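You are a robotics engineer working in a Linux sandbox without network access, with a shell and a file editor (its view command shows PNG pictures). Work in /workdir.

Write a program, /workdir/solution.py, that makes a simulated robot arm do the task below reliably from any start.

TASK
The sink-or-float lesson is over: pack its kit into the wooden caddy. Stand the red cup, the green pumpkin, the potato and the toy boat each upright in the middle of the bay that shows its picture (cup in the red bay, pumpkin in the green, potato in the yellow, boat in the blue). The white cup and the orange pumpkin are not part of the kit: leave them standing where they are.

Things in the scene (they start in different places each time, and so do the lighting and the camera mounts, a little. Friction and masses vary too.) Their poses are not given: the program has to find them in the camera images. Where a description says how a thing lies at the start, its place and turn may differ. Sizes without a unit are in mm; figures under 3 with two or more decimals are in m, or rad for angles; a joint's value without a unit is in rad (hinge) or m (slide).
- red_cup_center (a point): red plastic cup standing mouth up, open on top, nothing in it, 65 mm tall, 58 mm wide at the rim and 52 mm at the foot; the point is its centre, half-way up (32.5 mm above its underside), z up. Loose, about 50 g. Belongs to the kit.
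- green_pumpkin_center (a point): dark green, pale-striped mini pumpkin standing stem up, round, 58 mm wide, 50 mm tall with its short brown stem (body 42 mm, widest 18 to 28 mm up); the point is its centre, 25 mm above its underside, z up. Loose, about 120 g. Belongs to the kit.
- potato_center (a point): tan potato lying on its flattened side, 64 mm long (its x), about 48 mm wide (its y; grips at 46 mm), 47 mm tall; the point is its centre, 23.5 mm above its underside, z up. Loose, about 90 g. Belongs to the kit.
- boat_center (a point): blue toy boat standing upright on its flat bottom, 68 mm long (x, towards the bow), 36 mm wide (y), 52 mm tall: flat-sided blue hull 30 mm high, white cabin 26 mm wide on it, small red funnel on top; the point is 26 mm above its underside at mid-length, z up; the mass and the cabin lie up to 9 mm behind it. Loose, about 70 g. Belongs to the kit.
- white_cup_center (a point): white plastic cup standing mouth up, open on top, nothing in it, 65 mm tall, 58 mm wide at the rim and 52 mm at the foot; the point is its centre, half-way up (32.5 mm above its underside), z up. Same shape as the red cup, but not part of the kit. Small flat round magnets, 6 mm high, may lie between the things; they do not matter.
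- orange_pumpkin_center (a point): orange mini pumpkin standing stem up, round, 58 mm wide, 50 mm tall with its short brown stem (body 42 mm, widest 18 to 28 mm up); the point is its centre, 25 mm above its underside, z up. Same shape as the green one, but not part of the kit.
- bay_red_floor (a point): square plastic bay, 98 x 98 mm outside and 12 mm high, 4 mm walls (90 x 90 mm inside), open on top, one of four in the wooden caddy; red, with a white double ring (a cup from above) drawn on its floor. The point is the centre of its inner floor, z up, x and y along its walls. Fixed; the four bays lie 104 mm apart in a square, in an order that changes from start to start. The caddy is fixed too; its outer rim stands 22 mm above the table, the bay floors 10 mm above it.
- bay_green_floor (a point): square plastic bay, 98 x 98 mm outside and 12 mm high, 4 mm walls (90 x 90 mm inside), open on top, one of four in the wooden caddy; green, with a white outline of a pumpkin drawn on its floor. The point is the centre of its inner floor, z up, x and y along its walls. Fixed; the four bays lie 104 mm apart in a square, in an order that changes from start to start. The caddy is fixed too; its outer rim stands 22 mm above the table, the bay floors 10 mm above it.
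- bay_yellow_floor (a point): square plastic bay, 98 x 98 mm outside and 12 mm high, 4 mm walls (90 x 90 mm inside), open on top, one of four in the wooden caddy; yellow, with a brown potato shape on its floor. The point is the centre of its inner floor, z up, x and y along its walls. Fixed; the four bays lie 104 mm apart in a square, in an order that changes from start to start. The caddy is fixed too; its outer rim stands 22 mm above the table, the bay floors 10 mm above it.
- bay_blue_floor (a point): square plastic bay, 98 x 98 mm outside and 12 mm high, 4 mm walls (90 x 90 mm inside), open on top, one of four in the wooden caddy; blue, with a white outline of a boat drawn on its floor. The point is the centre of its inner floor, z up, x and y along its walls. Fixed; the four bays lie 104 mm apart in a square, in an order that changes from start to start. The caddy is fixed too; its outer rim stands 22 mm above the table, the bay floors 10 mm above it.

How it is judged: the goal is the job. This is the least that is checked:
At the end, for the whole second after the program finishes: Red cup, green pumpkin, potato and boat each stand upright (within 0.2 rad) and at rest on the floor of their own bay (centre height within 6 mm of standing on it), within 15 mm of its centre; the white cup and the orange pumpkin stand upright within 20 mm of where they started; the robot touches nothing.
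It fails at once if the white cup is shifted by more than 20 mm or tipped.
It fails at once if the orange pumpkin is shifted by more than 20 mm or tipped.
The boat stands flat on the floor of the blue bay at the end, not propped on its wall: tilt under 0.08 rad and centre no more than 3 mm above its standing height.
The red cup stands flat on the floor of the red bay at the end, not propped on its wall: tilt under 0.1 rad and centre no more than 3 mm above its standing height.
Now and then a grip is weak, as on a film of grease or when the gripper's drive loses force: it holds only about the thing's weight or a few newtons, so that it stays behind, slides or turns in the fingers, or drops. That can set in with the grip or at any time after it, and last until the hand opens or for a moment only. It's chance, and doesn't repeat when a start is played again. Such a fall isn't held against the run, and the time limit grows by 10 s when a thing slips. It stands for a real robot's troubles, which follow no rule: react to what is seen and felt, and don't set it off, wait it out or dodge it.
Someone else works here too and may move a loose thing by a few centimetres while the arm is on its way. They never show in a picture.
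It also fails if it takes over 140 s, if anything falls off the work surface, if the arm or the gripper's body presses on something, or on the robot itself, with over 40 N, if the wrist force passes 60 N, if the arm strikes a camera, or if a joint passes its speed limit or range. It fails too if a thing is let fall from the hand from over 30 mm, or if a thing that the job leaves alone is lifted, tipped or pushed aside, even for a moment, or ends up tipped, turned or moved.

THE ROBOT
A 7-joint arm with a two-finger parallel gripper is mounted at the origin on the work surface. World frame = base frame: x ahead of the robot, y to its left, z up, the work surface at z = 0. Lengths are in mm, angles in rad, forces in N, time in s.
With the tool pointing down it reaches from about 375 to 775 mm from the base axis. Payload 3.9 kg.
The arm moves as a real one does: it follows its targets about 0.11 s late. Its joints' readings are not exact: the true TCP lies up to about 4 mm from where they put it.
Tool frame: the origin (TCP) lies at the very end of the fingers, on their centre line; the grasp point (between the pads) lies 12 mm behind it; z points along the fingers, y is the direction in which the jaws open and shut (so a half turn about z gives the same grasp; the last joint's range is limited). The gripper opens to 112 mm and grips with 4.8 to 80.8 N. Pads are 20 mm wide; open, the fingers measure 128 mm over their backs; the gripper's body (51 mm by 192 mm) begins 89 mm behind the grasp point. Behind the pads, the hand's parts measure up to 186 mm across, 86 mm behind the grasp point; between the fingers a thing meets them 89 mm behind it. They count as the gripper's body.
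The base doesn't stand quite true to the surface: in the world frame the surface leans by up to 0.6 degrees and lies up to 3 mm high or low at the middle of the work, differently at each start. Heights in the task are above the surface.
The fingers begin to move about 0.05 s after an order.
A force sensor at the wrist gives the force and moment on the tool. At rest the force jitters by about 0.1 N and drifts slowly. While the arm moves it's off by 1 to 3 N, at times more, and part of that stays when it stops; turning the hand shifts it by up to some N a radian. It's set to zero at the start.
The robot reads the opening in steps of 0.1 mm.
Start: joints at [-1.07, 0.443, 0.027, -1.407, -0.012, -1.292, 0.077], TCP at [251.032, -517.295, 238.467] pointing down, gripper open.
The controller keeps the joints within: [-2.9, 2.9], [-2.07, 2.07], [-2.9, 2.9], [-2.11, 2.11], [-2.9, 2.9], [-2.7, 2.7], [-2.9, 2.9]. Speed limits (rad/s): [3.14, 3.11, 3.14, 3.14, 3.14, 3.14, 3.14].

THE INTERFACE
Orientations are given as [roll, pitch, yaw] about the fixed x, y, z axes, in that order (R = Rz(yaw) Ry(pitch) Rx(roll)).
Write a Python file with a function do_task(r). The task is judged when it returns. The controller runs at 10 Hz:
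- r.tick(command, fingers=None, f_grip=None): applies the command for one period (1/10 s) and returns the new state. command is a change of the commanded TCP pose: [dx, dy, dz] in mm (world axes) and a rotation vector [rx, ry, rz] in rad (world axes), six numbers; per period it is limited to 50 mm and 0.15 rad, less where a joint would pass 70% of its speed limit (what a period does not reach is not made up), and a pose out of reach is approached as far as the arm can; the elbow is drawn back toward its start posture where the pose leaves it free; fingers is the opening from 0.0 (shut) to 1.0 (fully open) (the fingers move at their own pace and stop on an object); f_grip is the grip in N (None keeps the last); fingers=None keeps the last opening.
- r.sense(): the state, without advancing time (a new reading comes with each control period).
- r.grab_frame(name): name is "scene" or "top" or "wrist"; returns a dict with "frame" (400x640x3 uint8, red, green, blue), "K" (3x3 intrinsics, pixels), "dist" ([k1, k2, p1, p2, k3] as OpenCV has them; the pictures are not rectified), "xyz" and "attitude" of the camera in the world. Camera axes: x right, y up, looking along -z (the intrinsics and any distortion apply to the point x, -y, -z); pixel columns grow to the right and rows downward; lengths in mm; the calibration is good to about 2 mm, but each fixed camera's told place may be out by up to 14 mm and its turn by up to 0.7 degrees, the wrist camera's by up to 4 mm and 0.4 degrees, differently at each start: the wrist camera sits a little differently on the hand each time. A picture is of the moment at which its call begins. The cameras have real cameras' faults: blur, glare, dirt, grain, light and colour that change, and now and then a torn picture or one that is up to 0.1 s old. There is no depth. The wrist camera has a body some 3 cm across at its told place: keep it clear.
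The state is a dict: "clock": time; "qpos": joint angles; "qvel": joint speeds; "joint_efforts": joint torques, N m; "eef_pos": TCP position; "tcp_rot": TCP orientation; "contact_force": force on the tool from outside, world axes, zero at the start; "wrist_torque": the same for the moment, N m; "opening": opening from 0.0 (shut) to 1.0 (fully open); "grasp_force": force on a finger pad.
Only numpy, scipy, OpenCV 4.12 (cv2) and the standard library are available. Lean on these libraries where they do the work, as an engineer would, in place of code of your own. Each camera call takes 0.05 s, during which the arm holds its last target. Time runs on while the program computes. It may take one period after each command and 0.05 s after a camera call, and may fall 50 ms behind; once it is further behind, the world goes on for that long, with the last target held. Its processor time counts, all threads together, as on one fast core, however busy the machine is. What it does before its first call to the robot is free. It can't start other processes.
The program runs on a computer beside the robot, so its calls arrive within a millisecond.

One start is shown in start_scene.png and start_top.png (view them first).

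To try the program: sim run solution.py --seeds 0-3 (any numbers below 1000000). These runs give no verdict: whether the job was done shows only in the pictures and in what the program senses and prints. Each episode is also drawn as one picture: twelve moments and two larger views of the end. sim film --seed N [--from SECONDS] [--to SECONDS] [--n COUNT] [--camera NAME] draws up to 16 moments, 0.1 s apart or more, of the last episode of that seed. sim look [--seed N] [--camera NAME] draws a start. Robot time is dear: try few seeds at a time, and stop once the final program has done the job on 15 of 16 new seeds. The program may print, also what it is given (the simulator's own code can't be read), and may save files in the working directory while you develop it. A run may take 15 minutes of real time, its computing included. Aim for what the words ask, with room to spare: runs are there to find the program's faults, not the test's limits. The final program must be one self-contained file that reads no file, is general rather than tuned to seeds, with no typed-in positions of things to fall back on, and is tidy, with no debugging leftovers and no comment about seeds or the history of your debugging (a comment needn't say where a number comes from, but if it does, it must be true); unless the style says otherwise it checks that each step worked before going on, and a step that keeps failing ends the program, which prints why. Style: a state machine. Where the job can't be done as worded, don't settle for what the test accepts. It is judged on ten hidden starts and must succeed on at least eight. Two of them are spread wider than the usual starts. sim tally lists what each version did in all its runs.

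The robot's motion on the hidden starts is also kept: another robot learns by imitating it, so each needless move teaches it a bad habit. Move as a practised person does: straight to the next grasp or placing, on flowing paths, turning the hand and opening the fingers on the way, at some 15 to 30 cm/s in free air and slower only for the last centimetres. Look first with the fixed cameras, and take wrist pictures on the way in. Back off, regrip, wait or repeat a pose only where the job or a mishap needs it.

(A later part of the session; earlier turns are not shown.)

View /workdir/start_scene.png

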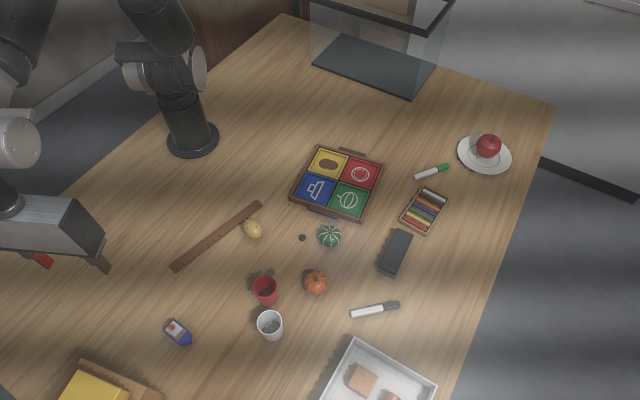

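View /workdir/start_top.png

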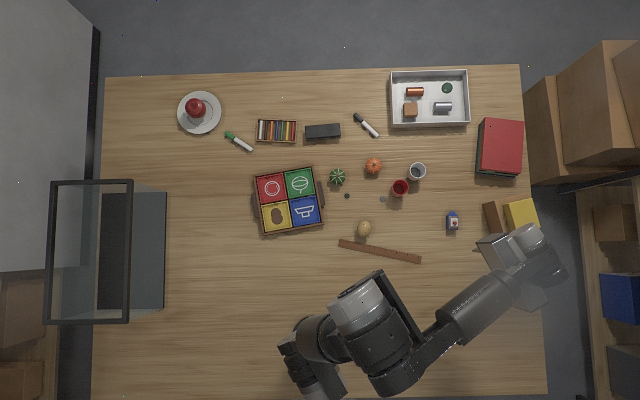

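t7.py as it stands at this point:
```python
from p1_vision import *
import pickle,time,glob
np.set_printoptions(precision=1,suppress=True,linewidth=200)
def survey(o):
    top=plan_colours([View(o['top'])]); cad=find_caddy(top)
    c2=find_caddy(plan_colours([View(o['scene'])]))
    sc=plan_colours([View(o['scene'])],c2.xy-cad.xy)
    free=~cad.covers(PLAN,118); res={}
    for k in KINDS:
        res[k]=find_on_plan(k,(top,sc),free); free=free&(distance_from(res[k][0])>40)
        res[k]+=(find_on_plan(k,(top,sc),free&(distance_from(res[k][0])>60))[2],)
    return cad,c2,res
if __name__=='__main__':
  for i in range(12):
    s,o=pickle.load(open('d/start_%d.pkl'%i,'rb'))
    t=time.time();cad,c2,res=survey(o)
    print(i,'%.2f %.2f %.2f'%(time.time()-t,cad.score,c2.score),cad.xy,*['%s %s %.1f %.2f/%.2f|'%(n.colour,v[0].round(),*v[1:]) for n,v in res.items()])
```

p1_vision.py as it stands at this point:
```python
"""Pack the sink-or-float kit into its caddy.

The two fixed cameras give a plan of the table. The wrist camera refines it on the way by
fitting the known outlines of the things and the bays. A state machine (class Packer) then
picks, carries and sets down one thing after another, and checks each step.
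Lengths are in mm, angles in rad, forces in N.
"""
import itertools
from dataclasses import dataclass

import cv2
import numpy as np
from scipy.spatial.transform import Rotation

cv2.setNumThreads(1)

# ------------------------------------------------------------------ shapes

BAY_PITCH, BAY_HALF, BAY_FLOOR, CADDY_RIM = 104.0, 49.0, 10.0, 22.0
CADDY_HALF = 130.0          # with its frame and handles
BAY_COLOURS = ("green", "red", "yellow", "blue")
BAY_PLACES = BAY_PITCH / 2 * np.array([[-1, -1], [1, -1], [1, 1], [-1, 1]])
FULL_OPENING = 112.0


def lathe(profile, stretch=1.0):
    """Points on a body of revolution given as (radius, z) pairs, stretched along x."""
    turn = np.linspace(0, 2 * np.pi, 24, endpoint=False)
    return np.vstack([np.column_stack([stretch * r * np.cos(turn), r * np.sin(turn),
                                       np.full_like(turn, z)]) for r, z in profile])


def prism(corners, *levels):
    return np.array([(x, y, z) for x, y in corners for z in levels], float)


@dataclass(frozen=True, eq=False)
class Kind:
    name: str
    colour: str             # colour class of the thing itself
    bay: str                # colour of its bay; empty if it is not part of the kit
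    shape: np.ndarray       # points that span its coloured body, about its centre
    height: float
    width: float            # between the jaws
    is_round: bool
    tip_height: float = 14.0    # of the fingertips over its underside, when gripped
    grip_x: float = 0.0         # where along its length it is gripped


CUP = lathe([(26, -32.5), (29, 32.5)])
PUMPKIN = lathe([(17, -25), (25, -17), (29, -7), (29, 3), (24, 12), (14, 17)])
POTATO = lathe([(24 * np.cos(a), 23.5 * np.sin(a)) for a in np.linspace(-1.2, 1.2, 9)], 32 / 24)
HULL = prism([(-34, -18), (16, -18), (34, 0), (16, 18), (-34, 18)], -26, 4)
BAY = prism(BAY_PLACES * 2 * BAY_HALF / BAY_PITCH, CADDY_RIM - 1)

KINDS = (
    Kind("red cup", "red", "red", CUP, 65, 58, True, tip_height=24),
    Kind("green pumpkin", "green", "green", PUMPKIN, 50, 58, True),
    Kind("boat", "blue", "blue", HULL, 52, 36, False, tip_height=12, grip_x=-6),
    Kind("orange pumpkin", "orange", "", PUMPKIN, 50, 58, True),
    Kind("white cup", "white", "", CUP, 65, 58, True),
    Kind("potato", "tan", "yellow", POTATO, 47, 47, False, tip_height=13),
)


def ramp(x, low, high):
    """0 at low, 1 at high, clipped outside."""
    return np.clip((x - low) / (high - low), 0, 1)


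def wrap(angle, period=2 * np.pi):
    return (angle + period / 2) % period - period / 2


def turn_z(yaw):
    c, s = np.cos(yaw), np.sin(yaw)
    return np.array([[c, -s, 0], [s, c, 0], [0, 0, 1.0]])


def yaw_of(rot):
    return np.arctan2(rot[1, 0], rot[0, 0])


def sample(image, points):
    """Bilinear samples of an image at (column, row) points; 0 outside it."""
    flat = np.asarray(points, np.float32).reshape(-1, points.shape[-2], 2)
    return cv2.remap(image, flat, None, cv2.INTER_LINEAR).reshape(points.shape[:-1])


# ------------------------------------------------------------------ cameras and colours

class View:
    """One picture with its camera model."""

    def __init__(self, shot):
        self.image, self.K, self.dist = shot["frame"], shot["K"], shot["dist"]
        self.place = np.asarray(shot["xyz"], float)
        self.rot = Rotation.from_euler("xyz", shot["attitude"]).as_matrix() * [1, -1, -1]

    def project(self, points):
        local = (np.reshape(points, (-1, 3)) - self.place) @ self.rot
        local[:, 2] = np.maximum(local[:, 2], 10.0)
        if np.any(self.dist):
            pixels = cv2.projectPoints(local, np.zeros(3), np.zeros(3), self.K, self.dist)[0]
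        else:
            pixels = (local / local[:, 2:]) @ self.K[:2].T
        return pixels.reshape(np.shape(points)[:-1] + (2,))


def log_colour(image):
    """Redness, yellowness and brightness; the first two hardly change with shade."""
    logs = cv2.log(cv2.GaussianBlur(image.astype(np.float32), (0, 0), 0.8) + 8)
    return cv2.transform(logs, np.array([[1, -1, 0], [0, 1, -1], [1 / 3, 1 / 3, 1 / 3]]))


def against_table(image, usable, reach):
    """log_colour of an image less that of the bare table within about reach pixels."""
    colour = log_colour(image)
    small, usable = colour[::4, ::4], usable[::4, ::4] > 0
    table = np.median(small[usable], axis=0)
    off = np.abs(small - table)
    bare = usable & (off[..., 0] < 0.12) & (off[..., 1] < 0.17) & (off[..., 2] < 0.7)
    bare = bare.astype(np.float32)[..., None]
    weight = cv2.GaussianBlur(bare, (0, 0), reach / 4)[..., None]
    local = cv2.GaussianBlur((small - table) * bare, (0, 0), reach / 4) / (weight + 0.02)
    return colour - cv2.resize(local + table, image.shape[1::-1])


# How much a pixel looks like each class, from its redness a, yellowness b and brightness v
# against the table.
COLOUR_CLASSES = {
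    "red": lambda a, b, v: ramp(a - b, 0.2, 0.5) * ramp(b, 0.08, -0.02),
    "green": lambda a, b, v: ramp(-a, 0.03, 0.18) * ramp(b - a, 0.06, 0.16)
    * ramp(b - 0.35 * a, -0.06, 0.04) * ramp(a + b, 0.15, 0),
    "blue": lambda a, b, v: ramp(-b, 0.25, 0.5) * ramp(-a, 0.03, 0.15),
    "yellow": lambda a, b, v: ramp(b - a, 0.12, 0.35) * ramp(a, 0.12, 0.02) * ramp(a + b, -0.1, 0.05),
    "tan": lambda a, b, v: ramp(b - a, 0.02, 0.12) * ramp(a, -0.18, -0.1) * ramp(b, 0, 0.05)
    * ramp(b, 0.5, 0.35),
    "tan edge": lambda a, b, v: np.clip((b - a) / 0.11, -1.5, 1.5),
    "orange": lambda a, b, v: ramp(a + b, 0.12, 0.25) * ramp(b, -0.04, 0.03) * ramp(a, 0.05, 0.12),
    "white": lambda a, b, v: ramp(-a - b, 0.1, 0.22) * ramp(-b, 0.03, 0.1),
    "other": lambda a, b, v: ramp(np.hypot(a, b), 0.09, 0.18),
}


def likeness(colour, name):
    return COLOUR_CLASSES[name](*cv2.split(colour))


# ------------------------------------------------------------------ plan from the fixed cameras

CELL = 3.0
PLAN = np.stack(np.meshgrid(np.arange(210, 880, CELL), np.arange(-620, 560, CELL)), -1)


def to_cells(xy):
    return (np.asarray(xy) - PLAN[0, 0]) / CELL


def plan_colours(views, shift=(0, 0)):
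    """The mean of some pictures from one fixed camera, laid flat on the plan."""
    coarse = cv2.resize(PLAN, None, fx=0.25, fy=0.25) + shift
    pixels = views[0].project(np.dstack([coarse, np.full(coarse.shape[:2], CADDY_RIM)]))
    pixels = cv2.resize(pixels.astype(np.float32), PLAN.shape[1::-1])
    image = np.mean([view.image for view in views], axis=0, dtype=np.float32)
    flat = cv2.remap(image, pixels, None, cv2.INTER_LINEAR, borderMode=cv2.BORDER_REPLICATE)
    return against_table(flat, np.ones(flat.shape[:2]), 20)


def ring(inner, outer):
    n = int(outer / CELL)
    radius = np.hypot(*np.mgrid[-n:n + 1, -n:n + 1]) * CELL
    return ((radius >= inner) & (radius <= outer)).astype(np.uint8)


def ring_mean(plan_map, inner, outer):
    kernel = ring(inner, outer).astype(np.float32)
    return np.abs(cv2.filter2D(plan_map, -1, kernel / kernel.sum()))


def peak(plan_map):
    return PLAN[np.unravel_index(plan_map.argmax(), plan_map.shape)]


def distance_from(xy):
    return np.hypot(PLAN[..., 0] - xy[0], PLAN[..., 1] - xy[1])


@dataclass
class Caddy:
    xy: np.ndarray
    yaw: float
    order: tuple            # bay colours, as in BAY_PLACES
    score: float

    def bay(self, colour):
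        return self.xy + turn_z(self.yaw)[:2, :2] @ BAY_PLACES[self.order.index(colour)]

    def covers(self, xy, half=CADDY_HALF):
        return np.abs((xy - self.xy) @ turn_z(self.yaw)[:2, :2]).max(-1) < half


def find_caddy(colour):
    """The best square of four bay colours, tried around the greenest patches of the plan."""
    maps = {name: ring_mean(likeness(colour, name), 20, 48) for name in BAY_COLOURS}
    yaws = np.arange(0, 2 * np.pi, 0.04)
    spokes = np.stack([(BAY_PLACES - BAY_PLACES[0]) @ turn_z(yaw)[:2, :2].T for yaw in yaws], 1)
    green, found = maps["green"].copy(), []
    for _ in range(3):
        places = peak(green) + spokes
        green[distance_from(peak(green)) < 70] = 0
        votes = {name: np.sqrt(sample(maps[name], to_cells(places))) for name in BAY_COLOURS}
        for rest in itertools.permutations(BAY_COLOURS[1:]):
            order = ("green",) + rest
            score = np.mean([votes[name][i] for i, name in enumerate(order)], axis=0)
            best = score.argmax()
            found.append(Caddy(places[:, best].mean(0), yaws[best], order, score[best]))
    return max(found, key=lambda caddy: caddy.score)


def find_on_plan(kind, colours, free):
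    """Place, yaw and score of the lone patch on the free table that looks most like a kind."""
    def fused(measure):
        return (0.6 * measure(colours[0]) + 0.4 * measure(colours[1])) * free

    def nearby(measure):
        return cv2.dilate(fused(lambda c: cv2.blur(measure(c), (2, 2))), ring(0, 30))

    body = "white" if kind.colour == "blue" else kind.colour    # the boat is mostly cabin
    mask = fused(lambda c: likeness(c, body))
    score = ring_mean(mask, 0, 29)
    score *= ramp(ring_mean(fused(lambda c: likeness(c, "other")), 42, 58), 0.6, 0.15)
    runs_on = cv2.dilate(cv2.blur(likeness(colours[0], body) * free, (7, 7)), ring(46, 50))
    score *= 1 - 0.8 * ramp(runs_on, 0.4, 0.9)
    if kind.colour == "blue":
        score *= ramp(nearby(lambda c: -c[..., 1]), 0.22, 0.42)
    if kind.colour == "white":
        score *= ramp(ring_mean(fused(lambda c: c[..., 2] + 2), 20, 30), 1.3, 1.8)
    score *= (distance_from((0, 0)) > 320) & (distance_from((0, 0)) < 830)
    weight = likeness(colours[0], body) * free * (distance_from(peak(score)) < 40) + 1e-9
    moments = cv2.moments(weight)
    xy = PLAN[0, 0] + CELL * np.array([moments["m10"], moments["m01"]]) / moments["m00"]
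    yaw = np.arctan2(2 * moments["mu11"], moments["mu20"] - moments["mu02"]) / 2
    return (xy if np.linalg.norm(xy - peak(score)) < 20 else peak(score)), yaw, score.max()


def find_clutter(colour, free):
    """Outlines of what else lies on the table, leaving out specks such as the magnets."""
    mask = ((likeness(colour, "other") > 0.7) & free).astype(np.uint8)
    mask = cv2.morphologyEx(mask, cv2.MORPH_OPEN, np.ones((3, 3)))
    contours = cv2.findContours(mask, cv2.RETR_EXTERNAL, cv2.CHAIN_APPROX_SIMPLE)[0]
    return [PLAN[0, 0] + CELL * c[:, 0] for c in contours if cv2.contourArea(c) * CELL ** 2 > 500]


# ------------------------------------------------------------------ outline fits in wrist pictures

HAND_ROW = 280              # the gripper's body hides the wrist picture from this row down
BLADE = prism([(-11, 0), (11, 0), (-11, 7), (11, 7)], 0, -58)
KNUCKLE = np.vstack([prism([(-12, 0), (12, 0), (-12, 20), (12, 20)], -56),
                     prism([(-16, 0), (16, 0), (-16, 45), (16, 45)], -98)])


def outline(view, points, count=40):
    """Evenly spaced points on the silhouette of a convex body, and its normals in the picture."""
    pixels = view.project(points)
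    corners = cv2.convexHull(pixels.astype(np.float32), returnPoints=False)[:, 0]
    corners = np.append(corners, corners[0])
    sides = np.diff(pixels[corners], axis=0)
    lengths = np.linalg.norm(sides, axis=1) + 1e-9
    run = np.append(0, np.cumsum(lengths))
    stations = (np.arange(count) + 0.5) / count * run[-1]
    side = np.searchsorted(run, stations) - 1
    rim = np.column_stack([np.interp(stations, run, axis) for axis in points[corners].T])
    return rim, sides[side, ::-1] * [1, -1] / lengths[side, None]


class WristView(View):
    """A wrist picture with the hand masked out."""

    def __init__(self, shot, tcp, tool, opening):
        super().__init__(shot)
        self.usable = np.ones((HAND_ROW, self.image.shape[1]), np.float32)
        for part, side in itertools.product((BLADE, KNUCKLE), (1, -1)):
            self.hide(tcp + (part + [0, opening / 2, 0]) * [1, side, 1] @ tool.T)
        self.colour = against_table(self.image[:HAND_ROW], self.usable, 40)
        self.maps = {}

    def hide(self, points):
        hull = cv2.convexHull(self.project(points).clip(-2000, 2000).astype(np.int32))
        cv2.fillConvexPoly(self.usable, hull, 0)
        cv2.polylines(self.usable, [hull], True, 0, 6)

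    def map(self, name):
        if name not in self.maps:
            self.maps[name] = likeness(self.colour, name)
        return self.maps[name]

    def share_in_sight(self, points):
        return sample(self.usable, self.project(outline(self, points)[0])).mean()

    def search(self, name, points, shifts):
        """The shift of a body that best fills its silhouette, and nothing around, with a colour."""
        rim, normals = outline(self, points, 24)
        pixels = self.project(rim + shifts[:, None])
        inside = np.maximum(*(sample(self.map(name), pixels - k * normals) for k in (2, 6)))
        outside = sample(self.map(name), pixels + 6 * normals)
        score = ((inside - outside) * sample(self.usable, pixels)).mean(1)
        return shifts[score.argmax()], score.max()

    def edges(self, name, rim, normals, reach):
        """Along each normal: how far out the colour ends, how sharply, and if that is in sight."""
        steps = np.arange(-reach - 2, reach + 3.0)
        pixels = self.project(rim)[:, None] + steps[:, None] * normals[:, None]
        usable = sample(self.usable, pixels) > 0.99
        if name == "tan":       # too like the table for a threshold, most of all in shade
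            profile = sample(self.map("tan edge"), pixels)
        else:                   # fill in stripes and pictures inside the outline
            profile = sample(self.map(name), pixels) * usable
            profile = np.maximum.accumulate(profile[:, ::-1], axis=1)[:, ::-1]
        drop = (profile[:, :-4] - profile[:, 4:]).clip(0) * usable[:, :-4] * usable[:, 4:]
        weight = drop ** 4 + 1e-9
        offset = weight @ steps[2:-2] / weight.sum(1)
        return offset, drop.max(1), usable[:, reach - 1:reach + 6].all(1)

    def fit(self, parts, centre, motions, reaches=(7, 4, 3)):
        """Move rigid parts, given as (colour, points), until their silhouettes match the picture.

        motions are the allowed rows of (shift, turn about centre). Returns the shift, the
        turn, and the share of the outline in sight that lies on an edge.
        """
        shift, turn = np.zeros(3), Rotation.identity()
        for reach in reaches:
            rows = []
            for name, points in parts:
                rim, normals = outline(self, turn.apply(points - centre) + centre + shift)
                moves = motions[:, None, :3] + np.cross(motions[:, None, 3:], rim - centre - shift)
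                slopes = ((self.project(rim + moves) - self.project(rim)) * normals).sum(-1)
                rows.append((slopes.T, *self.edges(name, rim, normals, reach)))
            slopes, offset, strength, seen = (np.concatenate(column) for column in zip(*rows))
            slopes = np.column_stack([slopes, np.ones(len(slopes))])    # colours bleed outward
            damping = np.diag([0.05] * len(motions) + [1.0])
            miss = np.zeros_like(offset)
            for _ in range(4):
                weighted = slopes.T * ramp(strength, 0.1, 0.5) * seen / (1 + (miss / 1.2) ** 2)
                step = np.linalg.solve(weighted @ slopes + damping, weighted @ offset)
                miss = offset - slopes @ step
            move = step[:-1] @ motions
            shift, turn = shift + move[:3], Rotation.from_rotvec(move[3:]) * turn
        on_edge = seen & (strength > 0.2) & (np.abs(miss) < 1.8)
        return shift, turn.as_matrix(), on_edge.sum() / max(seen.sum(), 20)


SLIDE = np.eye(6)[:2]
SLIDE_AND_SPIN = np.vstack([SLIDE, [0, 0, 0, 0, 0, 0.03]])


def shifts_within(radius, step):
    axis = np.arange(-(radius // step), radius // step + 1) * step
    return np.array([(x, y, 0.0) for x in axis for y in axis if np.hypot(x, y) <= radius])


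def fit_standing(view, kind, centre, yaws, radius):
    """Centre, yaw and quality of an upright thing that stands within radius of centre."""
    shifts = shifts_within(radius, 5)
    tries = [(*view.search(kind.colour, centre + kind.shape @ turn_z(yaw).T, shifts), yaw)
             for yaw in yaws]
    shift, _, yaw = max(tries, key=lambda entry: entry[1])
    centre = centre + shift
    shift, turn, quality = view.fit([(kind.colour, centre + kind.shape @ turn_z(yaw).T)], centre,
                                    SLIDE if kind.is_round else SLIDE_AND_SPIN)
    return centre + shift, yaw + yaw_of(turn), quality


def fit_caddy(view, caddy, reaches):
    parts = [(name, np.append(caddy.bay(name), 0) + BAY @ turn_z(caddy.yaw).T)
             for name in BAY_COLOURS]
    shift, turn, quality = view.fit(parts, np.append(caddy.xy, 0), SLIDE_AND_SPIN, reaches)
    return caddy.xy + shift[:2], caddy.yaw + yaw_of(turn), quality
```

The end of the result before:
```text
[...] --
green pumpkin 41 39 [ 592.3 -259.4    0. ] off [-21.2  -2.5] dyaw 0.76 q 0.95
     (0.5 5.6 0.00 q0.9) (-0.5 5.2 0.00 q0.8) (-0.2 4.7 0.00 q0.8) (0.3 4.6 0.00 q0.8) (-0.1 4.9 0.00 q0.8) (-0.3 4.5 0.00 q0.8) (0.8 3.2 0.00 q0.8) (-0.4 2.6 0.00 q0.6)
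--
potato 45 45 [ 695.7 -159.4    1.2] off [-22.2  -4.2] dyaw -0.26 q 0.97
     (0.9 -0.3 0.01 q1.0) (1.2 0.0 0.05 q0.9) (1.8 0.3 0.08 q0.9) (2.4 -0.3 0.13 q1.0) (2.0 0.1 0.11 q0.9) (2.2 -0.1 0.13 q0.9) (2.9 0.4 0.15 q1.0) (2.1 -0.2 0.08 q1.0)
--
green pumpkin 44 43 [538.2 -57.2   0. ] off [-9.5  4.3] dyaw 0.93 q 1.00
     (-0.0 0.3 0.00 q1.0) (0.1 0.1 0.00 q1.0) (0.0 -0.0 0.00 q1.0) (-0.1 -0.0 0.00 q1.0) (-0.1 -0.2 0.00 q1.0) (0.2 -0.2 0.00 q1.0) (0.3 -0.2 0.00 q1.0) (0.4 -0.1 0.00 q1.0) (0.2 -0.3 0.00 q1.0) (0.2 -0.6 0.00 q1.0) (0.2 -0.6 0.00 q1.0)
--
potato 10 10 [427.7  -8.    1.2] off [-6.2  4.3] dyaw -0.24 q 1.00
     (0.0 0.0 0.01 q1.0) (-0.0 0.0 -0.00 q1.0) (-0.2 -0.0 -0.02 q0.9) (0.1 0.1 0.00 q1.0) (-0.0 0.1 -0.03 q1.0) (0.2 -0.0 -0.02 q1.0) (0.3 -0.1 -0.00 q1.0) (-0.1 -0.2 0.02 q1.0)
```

```bash
cd /workdir; python3 - <<'E'
s=open('p1_vision.py').read()
s=s.replace("score = ring_mean(mask, 0, 29)","score = ring_mean(mask, 15, 28) if kind.is_round else ring_mean(mask, 0, 26)")
s=s.replace('''def find_clutter(colour, free):
    """Outlines of what else lies on the table, leaving out specks such as the magnets."""
    mask = ((likeness(colour, "other") > 0.7) & free).astype(np.uint8)
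''','''def find_clutter(colours, free):
    """Outlines of what else lies on the table, leaving out specks such as the magnets."""
    other = 0.6 * likeness(colours[0], "other") + 0.4 * likeness(colours[1], "other")
    mask = ((other > 0.5) & free).astype(np.uint8)
''')
open('p1_vision.py','w').write(s)
E
python3 t7.py | sed -E 's/\[[^]]*\] -?[0-9.]+ //g'
cat > p2_task.py <<'E'


# ------------------------------------------------------------------ what is where

GOOD_FIT = 0.6
CLUTTER_HEIGHT = 65.0       # not measured, so taken to be as tall as a cup
SIDE_MARGIN, TOP_MARGIN = 9.0, 11.0


@dataclass(eq=False)
class Thing:
    kind: Kind
    xy: np.ndarray
    yaw: float
    floor: float = 0.0          # height of what it stands on
    sightings: int = 0          # wrist pictures in a row that agree on its place
    plan_error: np.ndarray = None   # first wrist sighting less its place on the plan
    packed: bool = False
    tries: int = 0

    @property
    def centre(self):
        return np.append(self.xy, self.floor + self.kind.height / 2)

    @property
    def top(self):
        return self.floor + self.kind.height

    def points(self):
        return self.centre + self.kind.shape @ turn_z(self.yaw).T


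class World:
    """The caddy, the things and the clutter, as last seen."""

    def __init__(self, top_views, scene_views):
        top = plan_colours(top_views)
        self.caddy = find_caddy(top)
        other = find_caddy(plan_colours(scene_views))
        agree = other.order == self.caddy.order and np.linalg.norm(other.xy - self.caddy.xy) < 70
        colours = top, plan_colours(scene_views, other.xy - self.caddy.xy if agree else (0, 0))
        self.unsure = [] if agree and self.caddy.score > 0.5 else ["caddy"]
        free = ~self.caddy.covers(PLAN, CADDY_HALF - 12)
        self.things = []
        for kind in KINDS:
            xy, yaw, score = find_on_plan(kind, colours, free)
            if score > 0.2:
                self.things.append(Thing(kind, xy, yaw))
                free &= distance_from(xy) > 42
            elif kind.bay:
                self.unsure.append(kind.name)
        self.clutter = find_clutter(colours, free & ~self.caddy.covers(PLAN))
        self.plan_error = np.zeros(2)
        self.caddy_sightings = 0

    def see_thing(self, view, thing, radius):
        """Update a standing thing from a wrist picture; True if it was found."""
        kind = thing.kind
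        if view.share_in_sight(thing.points()) < 0.7:
            return False
        yaws = [thing.yaw]
        if not kind.is_round and not thing.sightings:
            yaws = thing.yaw + np.arange(0, 2 * np.pi if kind.colour == "blue" else np.pi, np.pi / 6)
        centre, yaw, quality = fit_standing(view, kind, thing.centre, yaws, radius)
        if quality < GOOD_FIT:
            thing.sightings = 0
            return False
        moved, turned = centre[:2] - thing.xy, wrap(yaw - thing.yaw)
        agrees = thing.sightings and np.linalg.norm(moved) < 5 and abs(turned) < 0.25
        gain = 0.6 if agrees else 1.0
        thing.xy, thing.yaw = thing.xy + gain * moved, thing.yaw + gain * turned
        thing.sightings = thing.sightings + 1 if agrees else 1
        if thing.plan_error is None:
            thing.plan_error = self.plan_error + moved
            self.correct_plan()
        return True

    def correct_plan(self):
        """Shift all that only the fixed cameras have seen by their error as known so far."""
        error = np.median([t.plan_error for t in self.things if t.plan_error is not None], axis=0)
        for thing in self.things:
            if thing.plan_error is None:
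                thing.xy = thing.xy + error - self.plan_error
        if not self.caddy_sightings:
            self.caddy.xy = self.caddy.xy + error - self.plan_error
        self.plan_error = error

    def see_caddy(self, view):
        reaches = (6, 3) if self.caddy_sightings else (20, 14, 8, 4, 3)
        xy, yaw, quality = fit_caddy(view, self.caddy, reaches)
        if quality > GOOD_FIT:
            agrees = self.caddy_sightings and np.linalg.norm(xy - self.caddy.xy) < 4
            gain = 0.5 if agrees else 1.0
            self.caddy.xy = self.caddy.xy + gain * (xy - self.caddy.xy)
            self.caddy.yaw += gain * (yaw - self.caddy.yaw)
            self.caddy_sightings = self.caddy_sightings + 1 if agrees else 1

    def heights(self, without=None, margin=SIDE_MARGIN):
        """A plan of how high everything stands, each outline grown by a margin."""
        frame = BAY_PLACES * 2 * CADDY_HALF / BAY_PITCH
        blocks = [(CADDY_RIM, self.caddy.xy + frame @ turn_z(self.caddy.yaw)[:2, :2].T)]
        blocks += [(CLUTTER_HEIGHT, corners + self.plan_error) for corners in self.clutter]
        for thing in self.things:
            if thing is not without:
                hull = cv2.convexHull(thing.points()[:, :2].astype(np.float32))[:, 0]
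                blocks.append((thing.top, hull))
        plan = np.zeros(PLAN.shape[:2], np.float32)
        for height, corners in sorted(blocks, key=lambda block: block[0]):
            cv2.fillPoly(plan, [to_cells(corners).round().astype(np.int32)], float(height))
        return cv2.dilate(plan, ring(0, margin))


# ------------------------------------------------------------------ the arm

PERIOD = 0.1
SPEED, ACCELERATION = 300.0, 900.0          # across the table
LIFT_SPEED, LIFT_ACCELERATION = 240.0, 1000.0
TURN_SPEED, TURN_LEVER = 1.15, 180.0        # a turn counts as a path at this radius
WRIST_RANGE = 2.1                           # of the hand's yaw about the line from the base
ALIGNED = 6.0
POINTING_DOWN = np.diag([1.0, -1.0, -1.0])


def hand_down(yaw):
    return turn_z(yaw) @ POINTING_DOWN


def finger_points(opening):
    """The fingertips' outer edges in the tool frame."""
    return prism(itertools.product((-10, 0, 10), (-opening / 2 - 7, opening / 2 + 7)), 0)


def braking_speed(distance, deceleration):
    """The speed from which whole periods of braking end within a distance."""
    step = deceleration * PERIOD
    return min(np.sqrt(step ** 2 / 4 + 2 * deceleration * distance) - step / 2, distance / PERIOD)


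def shorten(vector, length):
    return vector * min(1.0, length / (np.linalg.norm(vector) + 1e-9))


class Arm:
    """Keeps the commanded pose and moves it smoothly, one period at a time."""

    def __init__(self, robot):
        self.robot, self.state = robot, robot.sense()
        self.pos, self.rot = self.tcp.copy(), self.tool
        self.velocity = np.zeros(5)         # x, y, and the turn as a path at TURN_LEVER
        self.climb = 0.0
        self.jaws, self.grip = FULL_OPENING, GRIP_FORCE
        self.trail = [self.pos] * 3
        self.forces = [self.state["contact_force"][2]]
        self.ticks = 0

    @property
    def tcp(self):
        return np.asarray(self.state["eef_pos"], float)

    @property
    def tool(self):
        return Rotation.from_euler("xyz", self.state["tcp_rot"]).as_matrix()

    @property
    def opening(self):
        return self.state["opening"] * FULL_OPENING

    @property
    def push(self):
        """How much harder the tool is pushed up now than it has been of late."""
        return self.forces[-1] - np.median(self.forces[-9:])

    def look(self):
        self.state = self.robot.sense()
        return WristView(self.robot.grab_frame("wrist"), self.tcp, self.tool, self.opening)

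    def step(self, shift=(0, 0, 0), turn=(0, 0, 0)):
        self.velocity = np.append(shift[:2], np.multiply(turn, TURN_LEVER)) / PERIOD
        self.climb = shift[2] / PERIOD
        self.pos = self.pos + shift
        self.rot = Rotation.from_rotvec(turn).as_matrix() @ self.rot
        self.state = self.robot.tick([*shift, *turn], fingers=self.jaws / FULL_OPENING,
                                     f_grip=self.grip)
        self.ticks += 1
        self.forces.append(self.state["contact_force"][2])
        self.trail = self.trail[1:] + [self.pos]
        # What the controller could not reach is lost, so follow the arm if it is far off the trail.
        behind = self.tcp - self.trail[1]
        excess = behind - shorten(behind, 6 + 0.7 * np.linalg.norm(self.trail[2] - self.trail[0]))
        self.pos, self.trail = self.pos + excess, [point + excess for point in self.trail]

    def fly(self, goal, rot, heights, underside, gate, slope, arch, cleared=True, landing=60.0):
        """One period of a flowing move to a pose; returns how far the pose still is.

        The points of underside (tool frame) stay clear of the plan of heights. The TCP comes
        in along a funnel of the given slope, at most arch high, and sinks below the height
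        gate only when lined up with the goal and cleared. It lands at the speed landing.
        """
        turn = Rotation.from_matrix(rot @ self.rot.T).as_rotvec()
        way = np.append(goal[:2] - self.pos[:2], turn * TURN_LEVER)
        length = np.linalg.norm(way)
        misalignment = np.linalg.norm(way * [1, 1, 0.25, 0.25, 0.25])

        share = np.linspace(0, 1, int(length / 8) + 2)
        rots = Rotation.from_rotvec(share[:, None] * turn).as_matrix() @ self.rot
        points = underside @ rots.transpose(0, 2, 1)
        places = self.pos[:2] + share[:, None, None] * way[:2] + points[..., :2]
        below = sample(heights, to_cells(places))
        need = np.where(below > 0, below + TOP_MARGIN - points[..., 2], 0).max(1)
        left = (1 - share) * misalignment
        need = np.where(left < ALIGNED, goal[2] if cleared else gate, np.maximum(need, gate))
        wish = np.maximum(need, np.where(left < ALIGNED, 0, gate + np.minimum(slope * left, arch)))

        # Across: no faster than lets the hand climb over what lies ahead.
        speed = min(SPEED, braking_speed(length, 0.7 * ACCELERATION),
                    TURN_SPEED * length / (np.linalg.norm(turn) + 1e-9))
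        rise = need - self.pos[2] - max(self.climb, 0) * PERIOD / 2 - 2
        if np.any(rise > 0):
            time_to_climb = rise[rise > 0] / (0.7 * LIFT_SPEED) + PERIOD
            speed = min(speed, np.min(share[rise > 0] * length / time_to_climb))
        change = way * speed / (length + 1e-9) - self.velocity
        velocity = self.velocity + shorten(change, ACCELERATION * PERIOD)

        # Up or down: climb to the highest point ahead, then glide down over the rest.
        z = self.pos[2]
        if wish.max() > z + 0.5 and (need.max() > z or self.climb >= 0):
            climb = min(LIFT_SPEED, braking_speed(wish.max() - z, 0.6 * LIFT_ACCELERATION))
        else:
            time_left = np.sqrt(2 * length / ACCELERATION) + length / SPEED / 2
            times = time_left * (1 - np.sqrt(1 - share))
            glide = np.min((z - wish).clip(0) / np.maximum(times, PERIOD))
            drop = max(z - wish[-1], 0)
            climb = -min(0.8 * LIFT_SPEED, glide, landing + braking_speed(max(drop - 8, 0), 300))
        limit = LIFT_ACCELERATION * PERIOD
        climb = np.clip(climb, self.climb - limit, max(self.climb, 0) + limit)
        self.step(np.append(velocity[:2], climb) * PERIOD, velocity[2:] / TURN_LEVER * PERIOD)
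        return np.hypot(misalignment, self.pos[2] - goal[2])

    def rise(self, height):
        """One period straight up, slowing whatever else the hand was doing; True on arrival."""
        velocity = self.velocity - shorten(self.velocity, 1.3 * ACCELERATION * PERIOD)
        climb = min(LIFT_SPEED, max(self.climb, 0) + LIFT_ACCELERATION * PERIOD,
                    braking_speed(max(height - self.pos[2], 0), 0.6 * LIFT_ACCELERATION))
        self.step(np.append(velocity[:2], climb) * PERIOD, velocity[2:] / TURN_LEVER * PERIOD)
        return self.pos[2] > height - 1 and not np.any(velocity)


# ------------------------------------------------------------------ the job

GRIP_FORCE = 20.0
JAW_PLAY = 26.0             # the jaws open this much wider than the thing they go around
RELEASE_PLAY = 10.0
TOUCH_FORCE, BUMP_FORCE = 4.0, 10.0
TOUCH_SPEED = 25.0
LOOKOUT = 130.0             # TCP height from which the wrist camera overlooks a mishap
MAX_TRIES = 4


class GiveUp(Exception):
    """A step cannot be done; the message says why."""


class Packer:
    """The state machine. Each state is a method that returns the next one, or None at the end."""

    def __init__(self, robot):
        self.robot, self.arm = robot, Arm(robot)
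        self.world = None
        self.thing = None           # the one being packed
        self.grip_yaw = 0.0
        self.held = None            # its centre in the tool frame
        self.held_width = 0.0
        self.just_placed = None     # the thing that the fingers are still leaving
        self.floor_error = 0.0      # how much higher than expected the last bay floor was

    def run(self):
        state = self.survey
        while state:
            state = state()

    def report(self, text):
        print(f"{self.arm.state['clock']:5.1f} s  {text}")

    def ticks(self, seconds, what):
        """Counts off the periods of a step, and gives up if the step outlasts them."""
        yield from range(int(seconds / PERIOD))
        raise GiveUp(f"{what} took too long")

    # ---- planning

    def grip_options(self, thing):
        """(cost, yaw, opening) of each way to take a thing; cost is turning plus want of room."""
        kind, now = thing.kind, yaw_of(self.arm.rot)
        tall = self.world.heights(thing, 0) > thing.floor + kind.tip_height - 4
        room = CELL * cv2.distanceTransform((~tall).astype(np.uint8), cv2.DIST_L2, 3)
        bearing = np.arctan2(thing.xy[1], thing.xy[0])
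        bay = self.world.caddy.bay(kind.bay)
        yaws = now + np.arange(-16, 16) * np.pi / 16 if kind.is_round else (thing.yaw, thing.yaw + np.pi)
        for yaw, play in itertools.product(yaws, (JAW_PLAY, 0.6 * JAW_PLAY)):
            twist = abs(wrap(yaw - bearing))
            if twist < WRIST_RANGE:
                tips = finger_points(kind.width + play) @ hand_down(yaw).T
                gap = sample(room, to_cells(self.grip_point(thing)[:2] + tips[None, :, :2])).min()
                cost = abs(wrap(yaw - bearing) - wrap(now - bearing)) + 0.3 * twist
                cost += 0.3 * abs(wrap(yaw - np.arctan2(bay[1], bay[0])))
                cost += (max(22 - gap, 0) / 9) ** 2 + 1.5 * (play < JAW_PLAY)
                yield cost, yaw, kind.width + play

    @staticmethod
    def grip_point(thing):
        along = turn_z(thing.yaw)[:2, 0] * thing.kind.grip_x
        return np.append(thing.xy + along, thing.floor + thing.kind.tip_height)

    def placing_yaw(self):
        """The hand's yaw at the bay: the least turn that suits the wrist and squares the boat."""
        bay, now = self.world.caddy.bay(self.thing.kind.bay), yaw_of(self.arm.rot)
        bearing = np.arctan2(bay[1], bay[0])
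        twist = wrap(now - bearing)
        if self.thing.kind.colour != "blue":
            return bearing + np.clip(twist, -0.8 * WRIST_RANGE, 0.8 * WRIST_RANGE)
        square = wrap(self.world.caddy.yaw + np.arange(4) * np.pi / 2 - bearing)
        return bearing + min(square[np.abs(square) < WRIST_RANGE], key=lambda a: abs(a - twist))

    # ---- states

    def survey(self):
        """Find the caddy and the things with the fixed cameras."""
        for _ in range(MAX_TRIES):
            top, scene = ([View(self.robot.grab_frame(name)) for _ in range(2)]
                          for name in ("top", "scene"))
            self.world = World(top, scene)
            if not self.world.unsure:
                self.watch_table(self.arm.look())
                return self.choose
        raise GiveUp("the fixed cameras do not show the " + " or the ".join(self.world.unsure))

    def watch_table(self, view):
        """Update the things on the table, and above all the one that the hand is going for."""
        for thing in self.world.things:
            distance = np.linalg.norm(thing.xy - view.place[:2])
            if thing.packed or (thing is self.thing and self.held is not None):
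                continue
            if thing is self.thing:
                self.world.see_thing(view, thing, 60)
            elif distance < 0.9 * view.place[2]:
                self.world.see_thing(view, thing, 45)

    def choose(self):
        """Take next the thing that is near and easy to get at."""
        waiting = [t for t in self.world.things if t.kind.bay and not t.packed]
        if not waiting:
            return self.withdraw
        self.thing = min(waiting, key=lambda t: np.linalg.norm(t.xy - self.arm.pos[:2]) / 100
                         + min(self.grip_options(t))[0])
        return self.approach

    def approach(self):
        """Fly to the thing and down around it, steering by the wrist camera."""
        arm, thing, kind = self.arm, self.thing, self.thing.kind
        thing.tries += 1
        if thing.tries > MAX_TRIES:
            raise GiveUp(f"the {kind.name} could not be packed in {MAX_TRIES} tries")
        thing.sightings, planned_at, unseen = min(thing.sightings, 1), None, 0
        for _ in self.ticks(15, f"reaching the {kind.name}"):
            above = arm.pos[2] > thing.top
            if planned_at is None or (above and np.linalg.norm(thing.xy - planned_at) > 10):
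                _, yaw, opening = min(self.grip_options(thing))
                planned_at = thing.xy
            if not kind.is_round:
                yaw += wrap(thing.yaw - yaw, np.pi)
            if self.just_placed is None or arm.tcp[2] > self.just_placed.top:
                arm.jaws, self.just_placed = opening, None
            goal = self.grip_point(thing)
            distance = np.linalg.norm(goal[:2] - arm.pos[:2])
            cleared = (thing.sightings > 1 or not above) and arm.opening > opening - 6
            left = arm.fly(goal, hand_down(yaw), self.world.heights(thing),
                           finger_points(max(arm.opening, arm.jaws)), thing.top + TOP_MARGIN,
                           0.6, 65, cleared)
            if arm.push > BUMP_FORCE and arm.climb <= 0:
                self.report(f"the fingers bumped near the {kind.name}")
                return self.look_again
            if left < 2:
                return self.grip
            if distance < 220 and arm.pos[2] > goal[2] + 12 and (arm.ticks % 2 or not cleared):
                self.watch_table(arm.look())
                unseen = 0 if thing.sightings or distance > 40 else unseen + 1
                if unseen > 4:
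                    self.report(f"the {kind.name} is not where it was")
                    return self.look_again

    def grip(self):
        """Close the jaws, and check that they stop at the thing's width."""
        arm, thing = self.arm, self.thing
        arm.jaws = 0.0
        for _ in range(12):
            before = arm.opening
            arm.step()
            if arm.opening < thing.kind.width - 12:
                break
            if before - arm.opening < 1.5 and arm.state["grasp_force"] > 0:
                if arm.opening > thing.kind.width + 10:
                    break
                self.held = arm.rot.T @ (thing.centre - arm.pos) * [1, 0, 1]
                self.held_width = arm.opening
                return self.carry
        self.report(f"missed the {thing.kind.name}: the jaws are {arm.opening:.0f} mm apart")
        return self.look_again

    def is_lost(self):
        return self.arm.opening < self.held_width - 8

    def watch_caddy(self, view):
        """Update the caddy from the parts of it that the load and the packed things leave in sight."""
        view.hide(self.arm.tcp + (self.held + self.thing.kind.shape * [1, 1, -1]) @ self.arm.tool.T)
        for thing in self.world.things:
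            if thing.packed:
                view.hide(thing.points())
        self.world.see_caddy(view)

    def standing_pose(self, rot):
        """The TCP position at which the load stands in the middle of its bay."""
        kind = self.thing.kind
        centre = np.append(self.world.caddy.bay(kind.bay), BAY_FLOOR + kind.height / 2)
        return centre - rot @ self.held + [0, 0, self.floor_error]

    def carry(self):
        """Lift the thing over whatever is in the way, to just above the floor of its bay."""
        arm, thing, kind = self.arm, self.thing, self.thing.kind
        rot = hand_down(self.placing_yaw())
        hull = cv2.convexHull(kind.shape[:, :2].astype(np.float32))[:, 0]
        hull = hull @ turn_z(wrap(thing.yaw - yaw_of(arm.rot)))[:2, :2]
        for _ in self.ticks(15, f"carrying the {kind.name}"):
            underside = np.vstack([finger_points(self.held_width),
                                   self.held + prism(hull, kind.height / 2)])
            standing = self.standing_pose(rot)
            left = arm.fly(standing + [0, 0, 8], rot, self.world.heights(thing), underside,
                           standing[2] + CADDY_RIM - BAY_FLOOR + TOP_MARGIN, 0.25, 12,
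                           self.world.caddy_sightings > 1, 2 * TOUCH_SPEED)
            if self.is_lost():
                return self.lost
            if left < 2 or (left < 25 and arm.push > BUMP_FORCE):
                return self.set_down
            if arm.ticks % 2:
                view = arm.look()
                if np.linalg.norm(self.world.caddy.xy - arm.pos[:2]) < 260:
                    self.watch_caddy(view)

    def set_down(self):
        """Sink slowly until the bay's floor pushes back."""
        arm = self.arm
        expected = self.standing_pose(arm.rot)[2]
        while arm.push < TOUCH_FORCE and arm.pos[2] > expected - 14:
            arm.step(np.array([0, 0, -TOUCH_SPEED * PERIOD]))
            if self.is_lost():
                return self.lost
        self.report(f"set down {self.thing.kind.name} {arm.tcp[2] - expected:.1f} push {arm.push:.1f} w {self.held_width:.1f}")
        return self.release

    def release(self):
        arm, thing = self.arm, self.thing
        arm.jaws = self.held_width + RELEASE_PLAY
        arm.step(np.array([0, 0, max(arm.tcp[2] - arm.pos[2], 0)]))
        for _ in self.ticks(2, "opening the jaws"):
            if arm.opening > arm.jaws - 4:
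                break
            arm.step()
        thing.xy, thing.floor = (arm.pos + arm.rot @ self.held)[:2], BAY_FLOOR
        thing.yaw = yaw_of(arm.rot)
        thing.packed, self.just_placed, self.held = True, thing, None
        arm.look()
        return self.choose

    def lost(self):
        self.report(f"the {self.thing.kind.name} slipped from the fingers")
        self.thing.xy, self.held = self.arm.tcp[:2], None
        return self.look_again

    def look_again(self):
        """Open the hand, rise, and find the thing anew."""
        arm, thing = self.arm, self.thing
        arm.jaws = thing.kind.width + JAW_PLAY
        while not arm.rise(LOOKOUT):
            pass
        for _ in range(MAX_TRIES):
            arm.step()
            thing.sightings = 0
            if self.world.see_thing(arm.look(), thing, 130):
                return self.approach
        raise GiveUp(f"the {thing.kind.name} is nowhere to be seen")

    def withdraw(self):
        while not self.arm.rise(LOOKOUT):
            pass
        self.arm.step()
        self.arm.look()
        self.report("the kit is packed")


def do_task(r):
    try:
        Packer(r).run()
    except GiveUp as reason:
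        print(f"Stopped: {reason}.")
E
cat > build.sh <<'E'
cat p1_vision.py p2_task.py > solution.py
cp solution.py dev.py
cat >> dev.py <<'F'


_do = do_task
class _Rec:
    def __init__(s, r): s.r = r; s.log = []; s.p = None
    def _ctx(s):
        import sys
        f = sys._getframe(2); name = None
        while f and f.f_code.co_name != 'run': name = f.f_code.co_name; f = f.f_back
        p = f.f_locals['self'] if f else None
        if p is None or p.world is None: return dict(state=name)
        return dict(state=name, pos=p.arm.pos.copy(), thing=p.thing and p.thing.kind.name, held=None if p.held is None else np.array(p.held),
                    things={t.kind.name: (t.xy.copy(), t.yaw, t.floor, t.sightings, t.packed) for t in p.world.things},
                    caddy=(p.world.caddy.xy.copy(), p.world.caddy.yaw, p.world.caddy.order, p.world.caddy_sightings))
    def tick(s, c, fingers=None, f_grip=None):
        st = s.r.tick(c, fingers=fingers, f_grip=f_grip); s.log.append(('tick', st, s._ctx(), np.array(c), fingers)); return st
    def sense(s): return s.r.sense()
    def grab_frame(s, n):
        st = s.r.sense(); f = s.r.grab_frame(n); s.log.append((n, st, s._ctx(), f)); return f
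def do_task(r):
    import pickle
    rec = _Rec(r)
    try: _do(rec)
    finally:
        rec.grab_frame('scene'); rec.grab_frame('top')
        key = int([l for l in rec.log if l[0] == 'top'][0][3]['xyz'][0] * 100)
        pickle.dump(rec.log, open('rec/%d.pkl' % key, 'wb')); print('rec', key)
F
E
mkdir -p rec; bash build.sh; sim run dev.py --seeds 0-1
```

```text
0 0.26 0.84 0.73 [491.5 295.2] red 0.87/0.17| green 0.88/0.36| blue 0.77/0.20| orange 0.71/0.19| white 0.87/0.39| tan 0.81/0.36|
1 0.28 0.96 0.95 [498.5 300.8] red 0.83/0.10| green 0.93/0.36| blue 0.78/0.25| orange 0.93/0.22| white 0.73/0.39| tan 0.53/0.08|
2 0.27 0.94 0.96 [489.  113.9] red 0.87/0.19| green 0.81/0.31| blue 0.86/0.41| orange 0.89/0.20| white 0.94/0.43| tan 0.79/0.29|
3 0.27 0.89 0.91 [544.9 172. ] red 0.87/0.30| green 0.43/0.30| blue 0.64/0.06| orange 0.97/0.22| white 0.85/0.37| tan 0.55/0.14|
4 0.27 0.95 0.73 [619.5 160.7] red 0.78/0.16| green 0.85/0.34| blue 0.77/0.09| orange 0.90/0.12| white 0.81/0.37| tan 0.59/0.14|
5 0.27 0.93 0.84 [644.6 130.1] red 0.86/0.26| green 0.87/0.02| blue 0.89/0.23| orange 0.83/0.12| white 0.86/0.55| tan 0.61/0.14|
6 0.29 0.95 0.95 [459.9 178.1] red 0.83/0.19| green 0.93/0.38| blue 0.78/0.36| orange 0.78/0.20| white 0.78/0.40| tan 0.78/0.39|
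7 0.27 0.95 0.95 [549.2 179.3] red 0.86/0.23| green 0.92/0.35| blue 0.91/0.52| orange 0.87/0.12| white 0.88/0.40| tan 0.67/0.28|
8 0.28 0.95 0.96 [451.1 168.6] red 0.75/0.23| green 0.80/0.22| blue 0.79/0.37| orange 0.87/0.25| white 0.76/0.37| tan 0.69/0.37|
9 0.28 0.92 0.69 [521.4 247.7] red 0.84/0.14| green 0.94/0.35| blue 0.84/0.32| orange 0.92/0.22| white 0.87/0.38| tan 0.86/0.31|
10 0.26 0.89 0.96 [548.1 129. ] red 0.68/0.13| green 0.79/0.33| blue 0.68/0.37| orange 0.80/0.11| white 0.50/0.39| tan 0.64/0.27|
11 0.28 0.95 0.95 [601.4 188.4] red 0.83/0.08| green 0.93/0.26| blue 0.83/0.04| orange 0.94/0.01| white 0.76/0.42| tan 0.70/0.04|
seed 0: stopped at 29.16 s: the program stopped with an error, or used up its computing time (29.16 s, 0.11 s of it while the program computed)
  peaks (forces smoothed over 0.04 s; joint_speed as a share of its limit): {'wrist_N': 30.99, 'joint_speed': 0.39}
  printed:
    Traceback (most recent call last):
      File "/workdir/dev.py", line 909, in do_task
        pickle.dump(rec.log, open('rec/%d.pkl' % key, 'wb')); print('rec', key)
        ~~~~~~~~~~~^^^^^^^^^^^^^^^^^^^^^^^^^^^^^^^^^^^^^^^^^
    OSError: [Errno 27] File too large
      7.2 s  set down red cup 4.7 push 25.1 w 55.4
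     13.1 s  set down boat 7.8 push 10.0 w 35.9
     20.1 s  set down green pumpkin 2.5 push 26.6 w 57.3
     28.0 s  set down potato 2.2 push 38.6 w 45.9
     29.0 s  the kit is packed
seed 1: ran (29.38 s, 0.18 s of it while the program computed)
  peaks (forces smoothed over 0.04 s; joint_speed as a share of its limit): {'wrist_N': 33.78, 'joint_speed': 0.42}
  printed:
      7.2 s  set down boat -1.6 push 23.0 w 35.9
     13.0 s  set down potato 1.6 push 35.9 w 46.3
     19.6 s  set down green pumpkin -0.1 push 25.4 w 57.2
     26.9 s  set down red cup -0.1 push 36.7 w 55.2
     27.8 s  the kit is packed
    rec 33081
seed 0 drawn, picture: /workdir/pics/film_18_0.png
seed 1 drawn, picture: /workdir/pics/film_18_1.png
2 run
```

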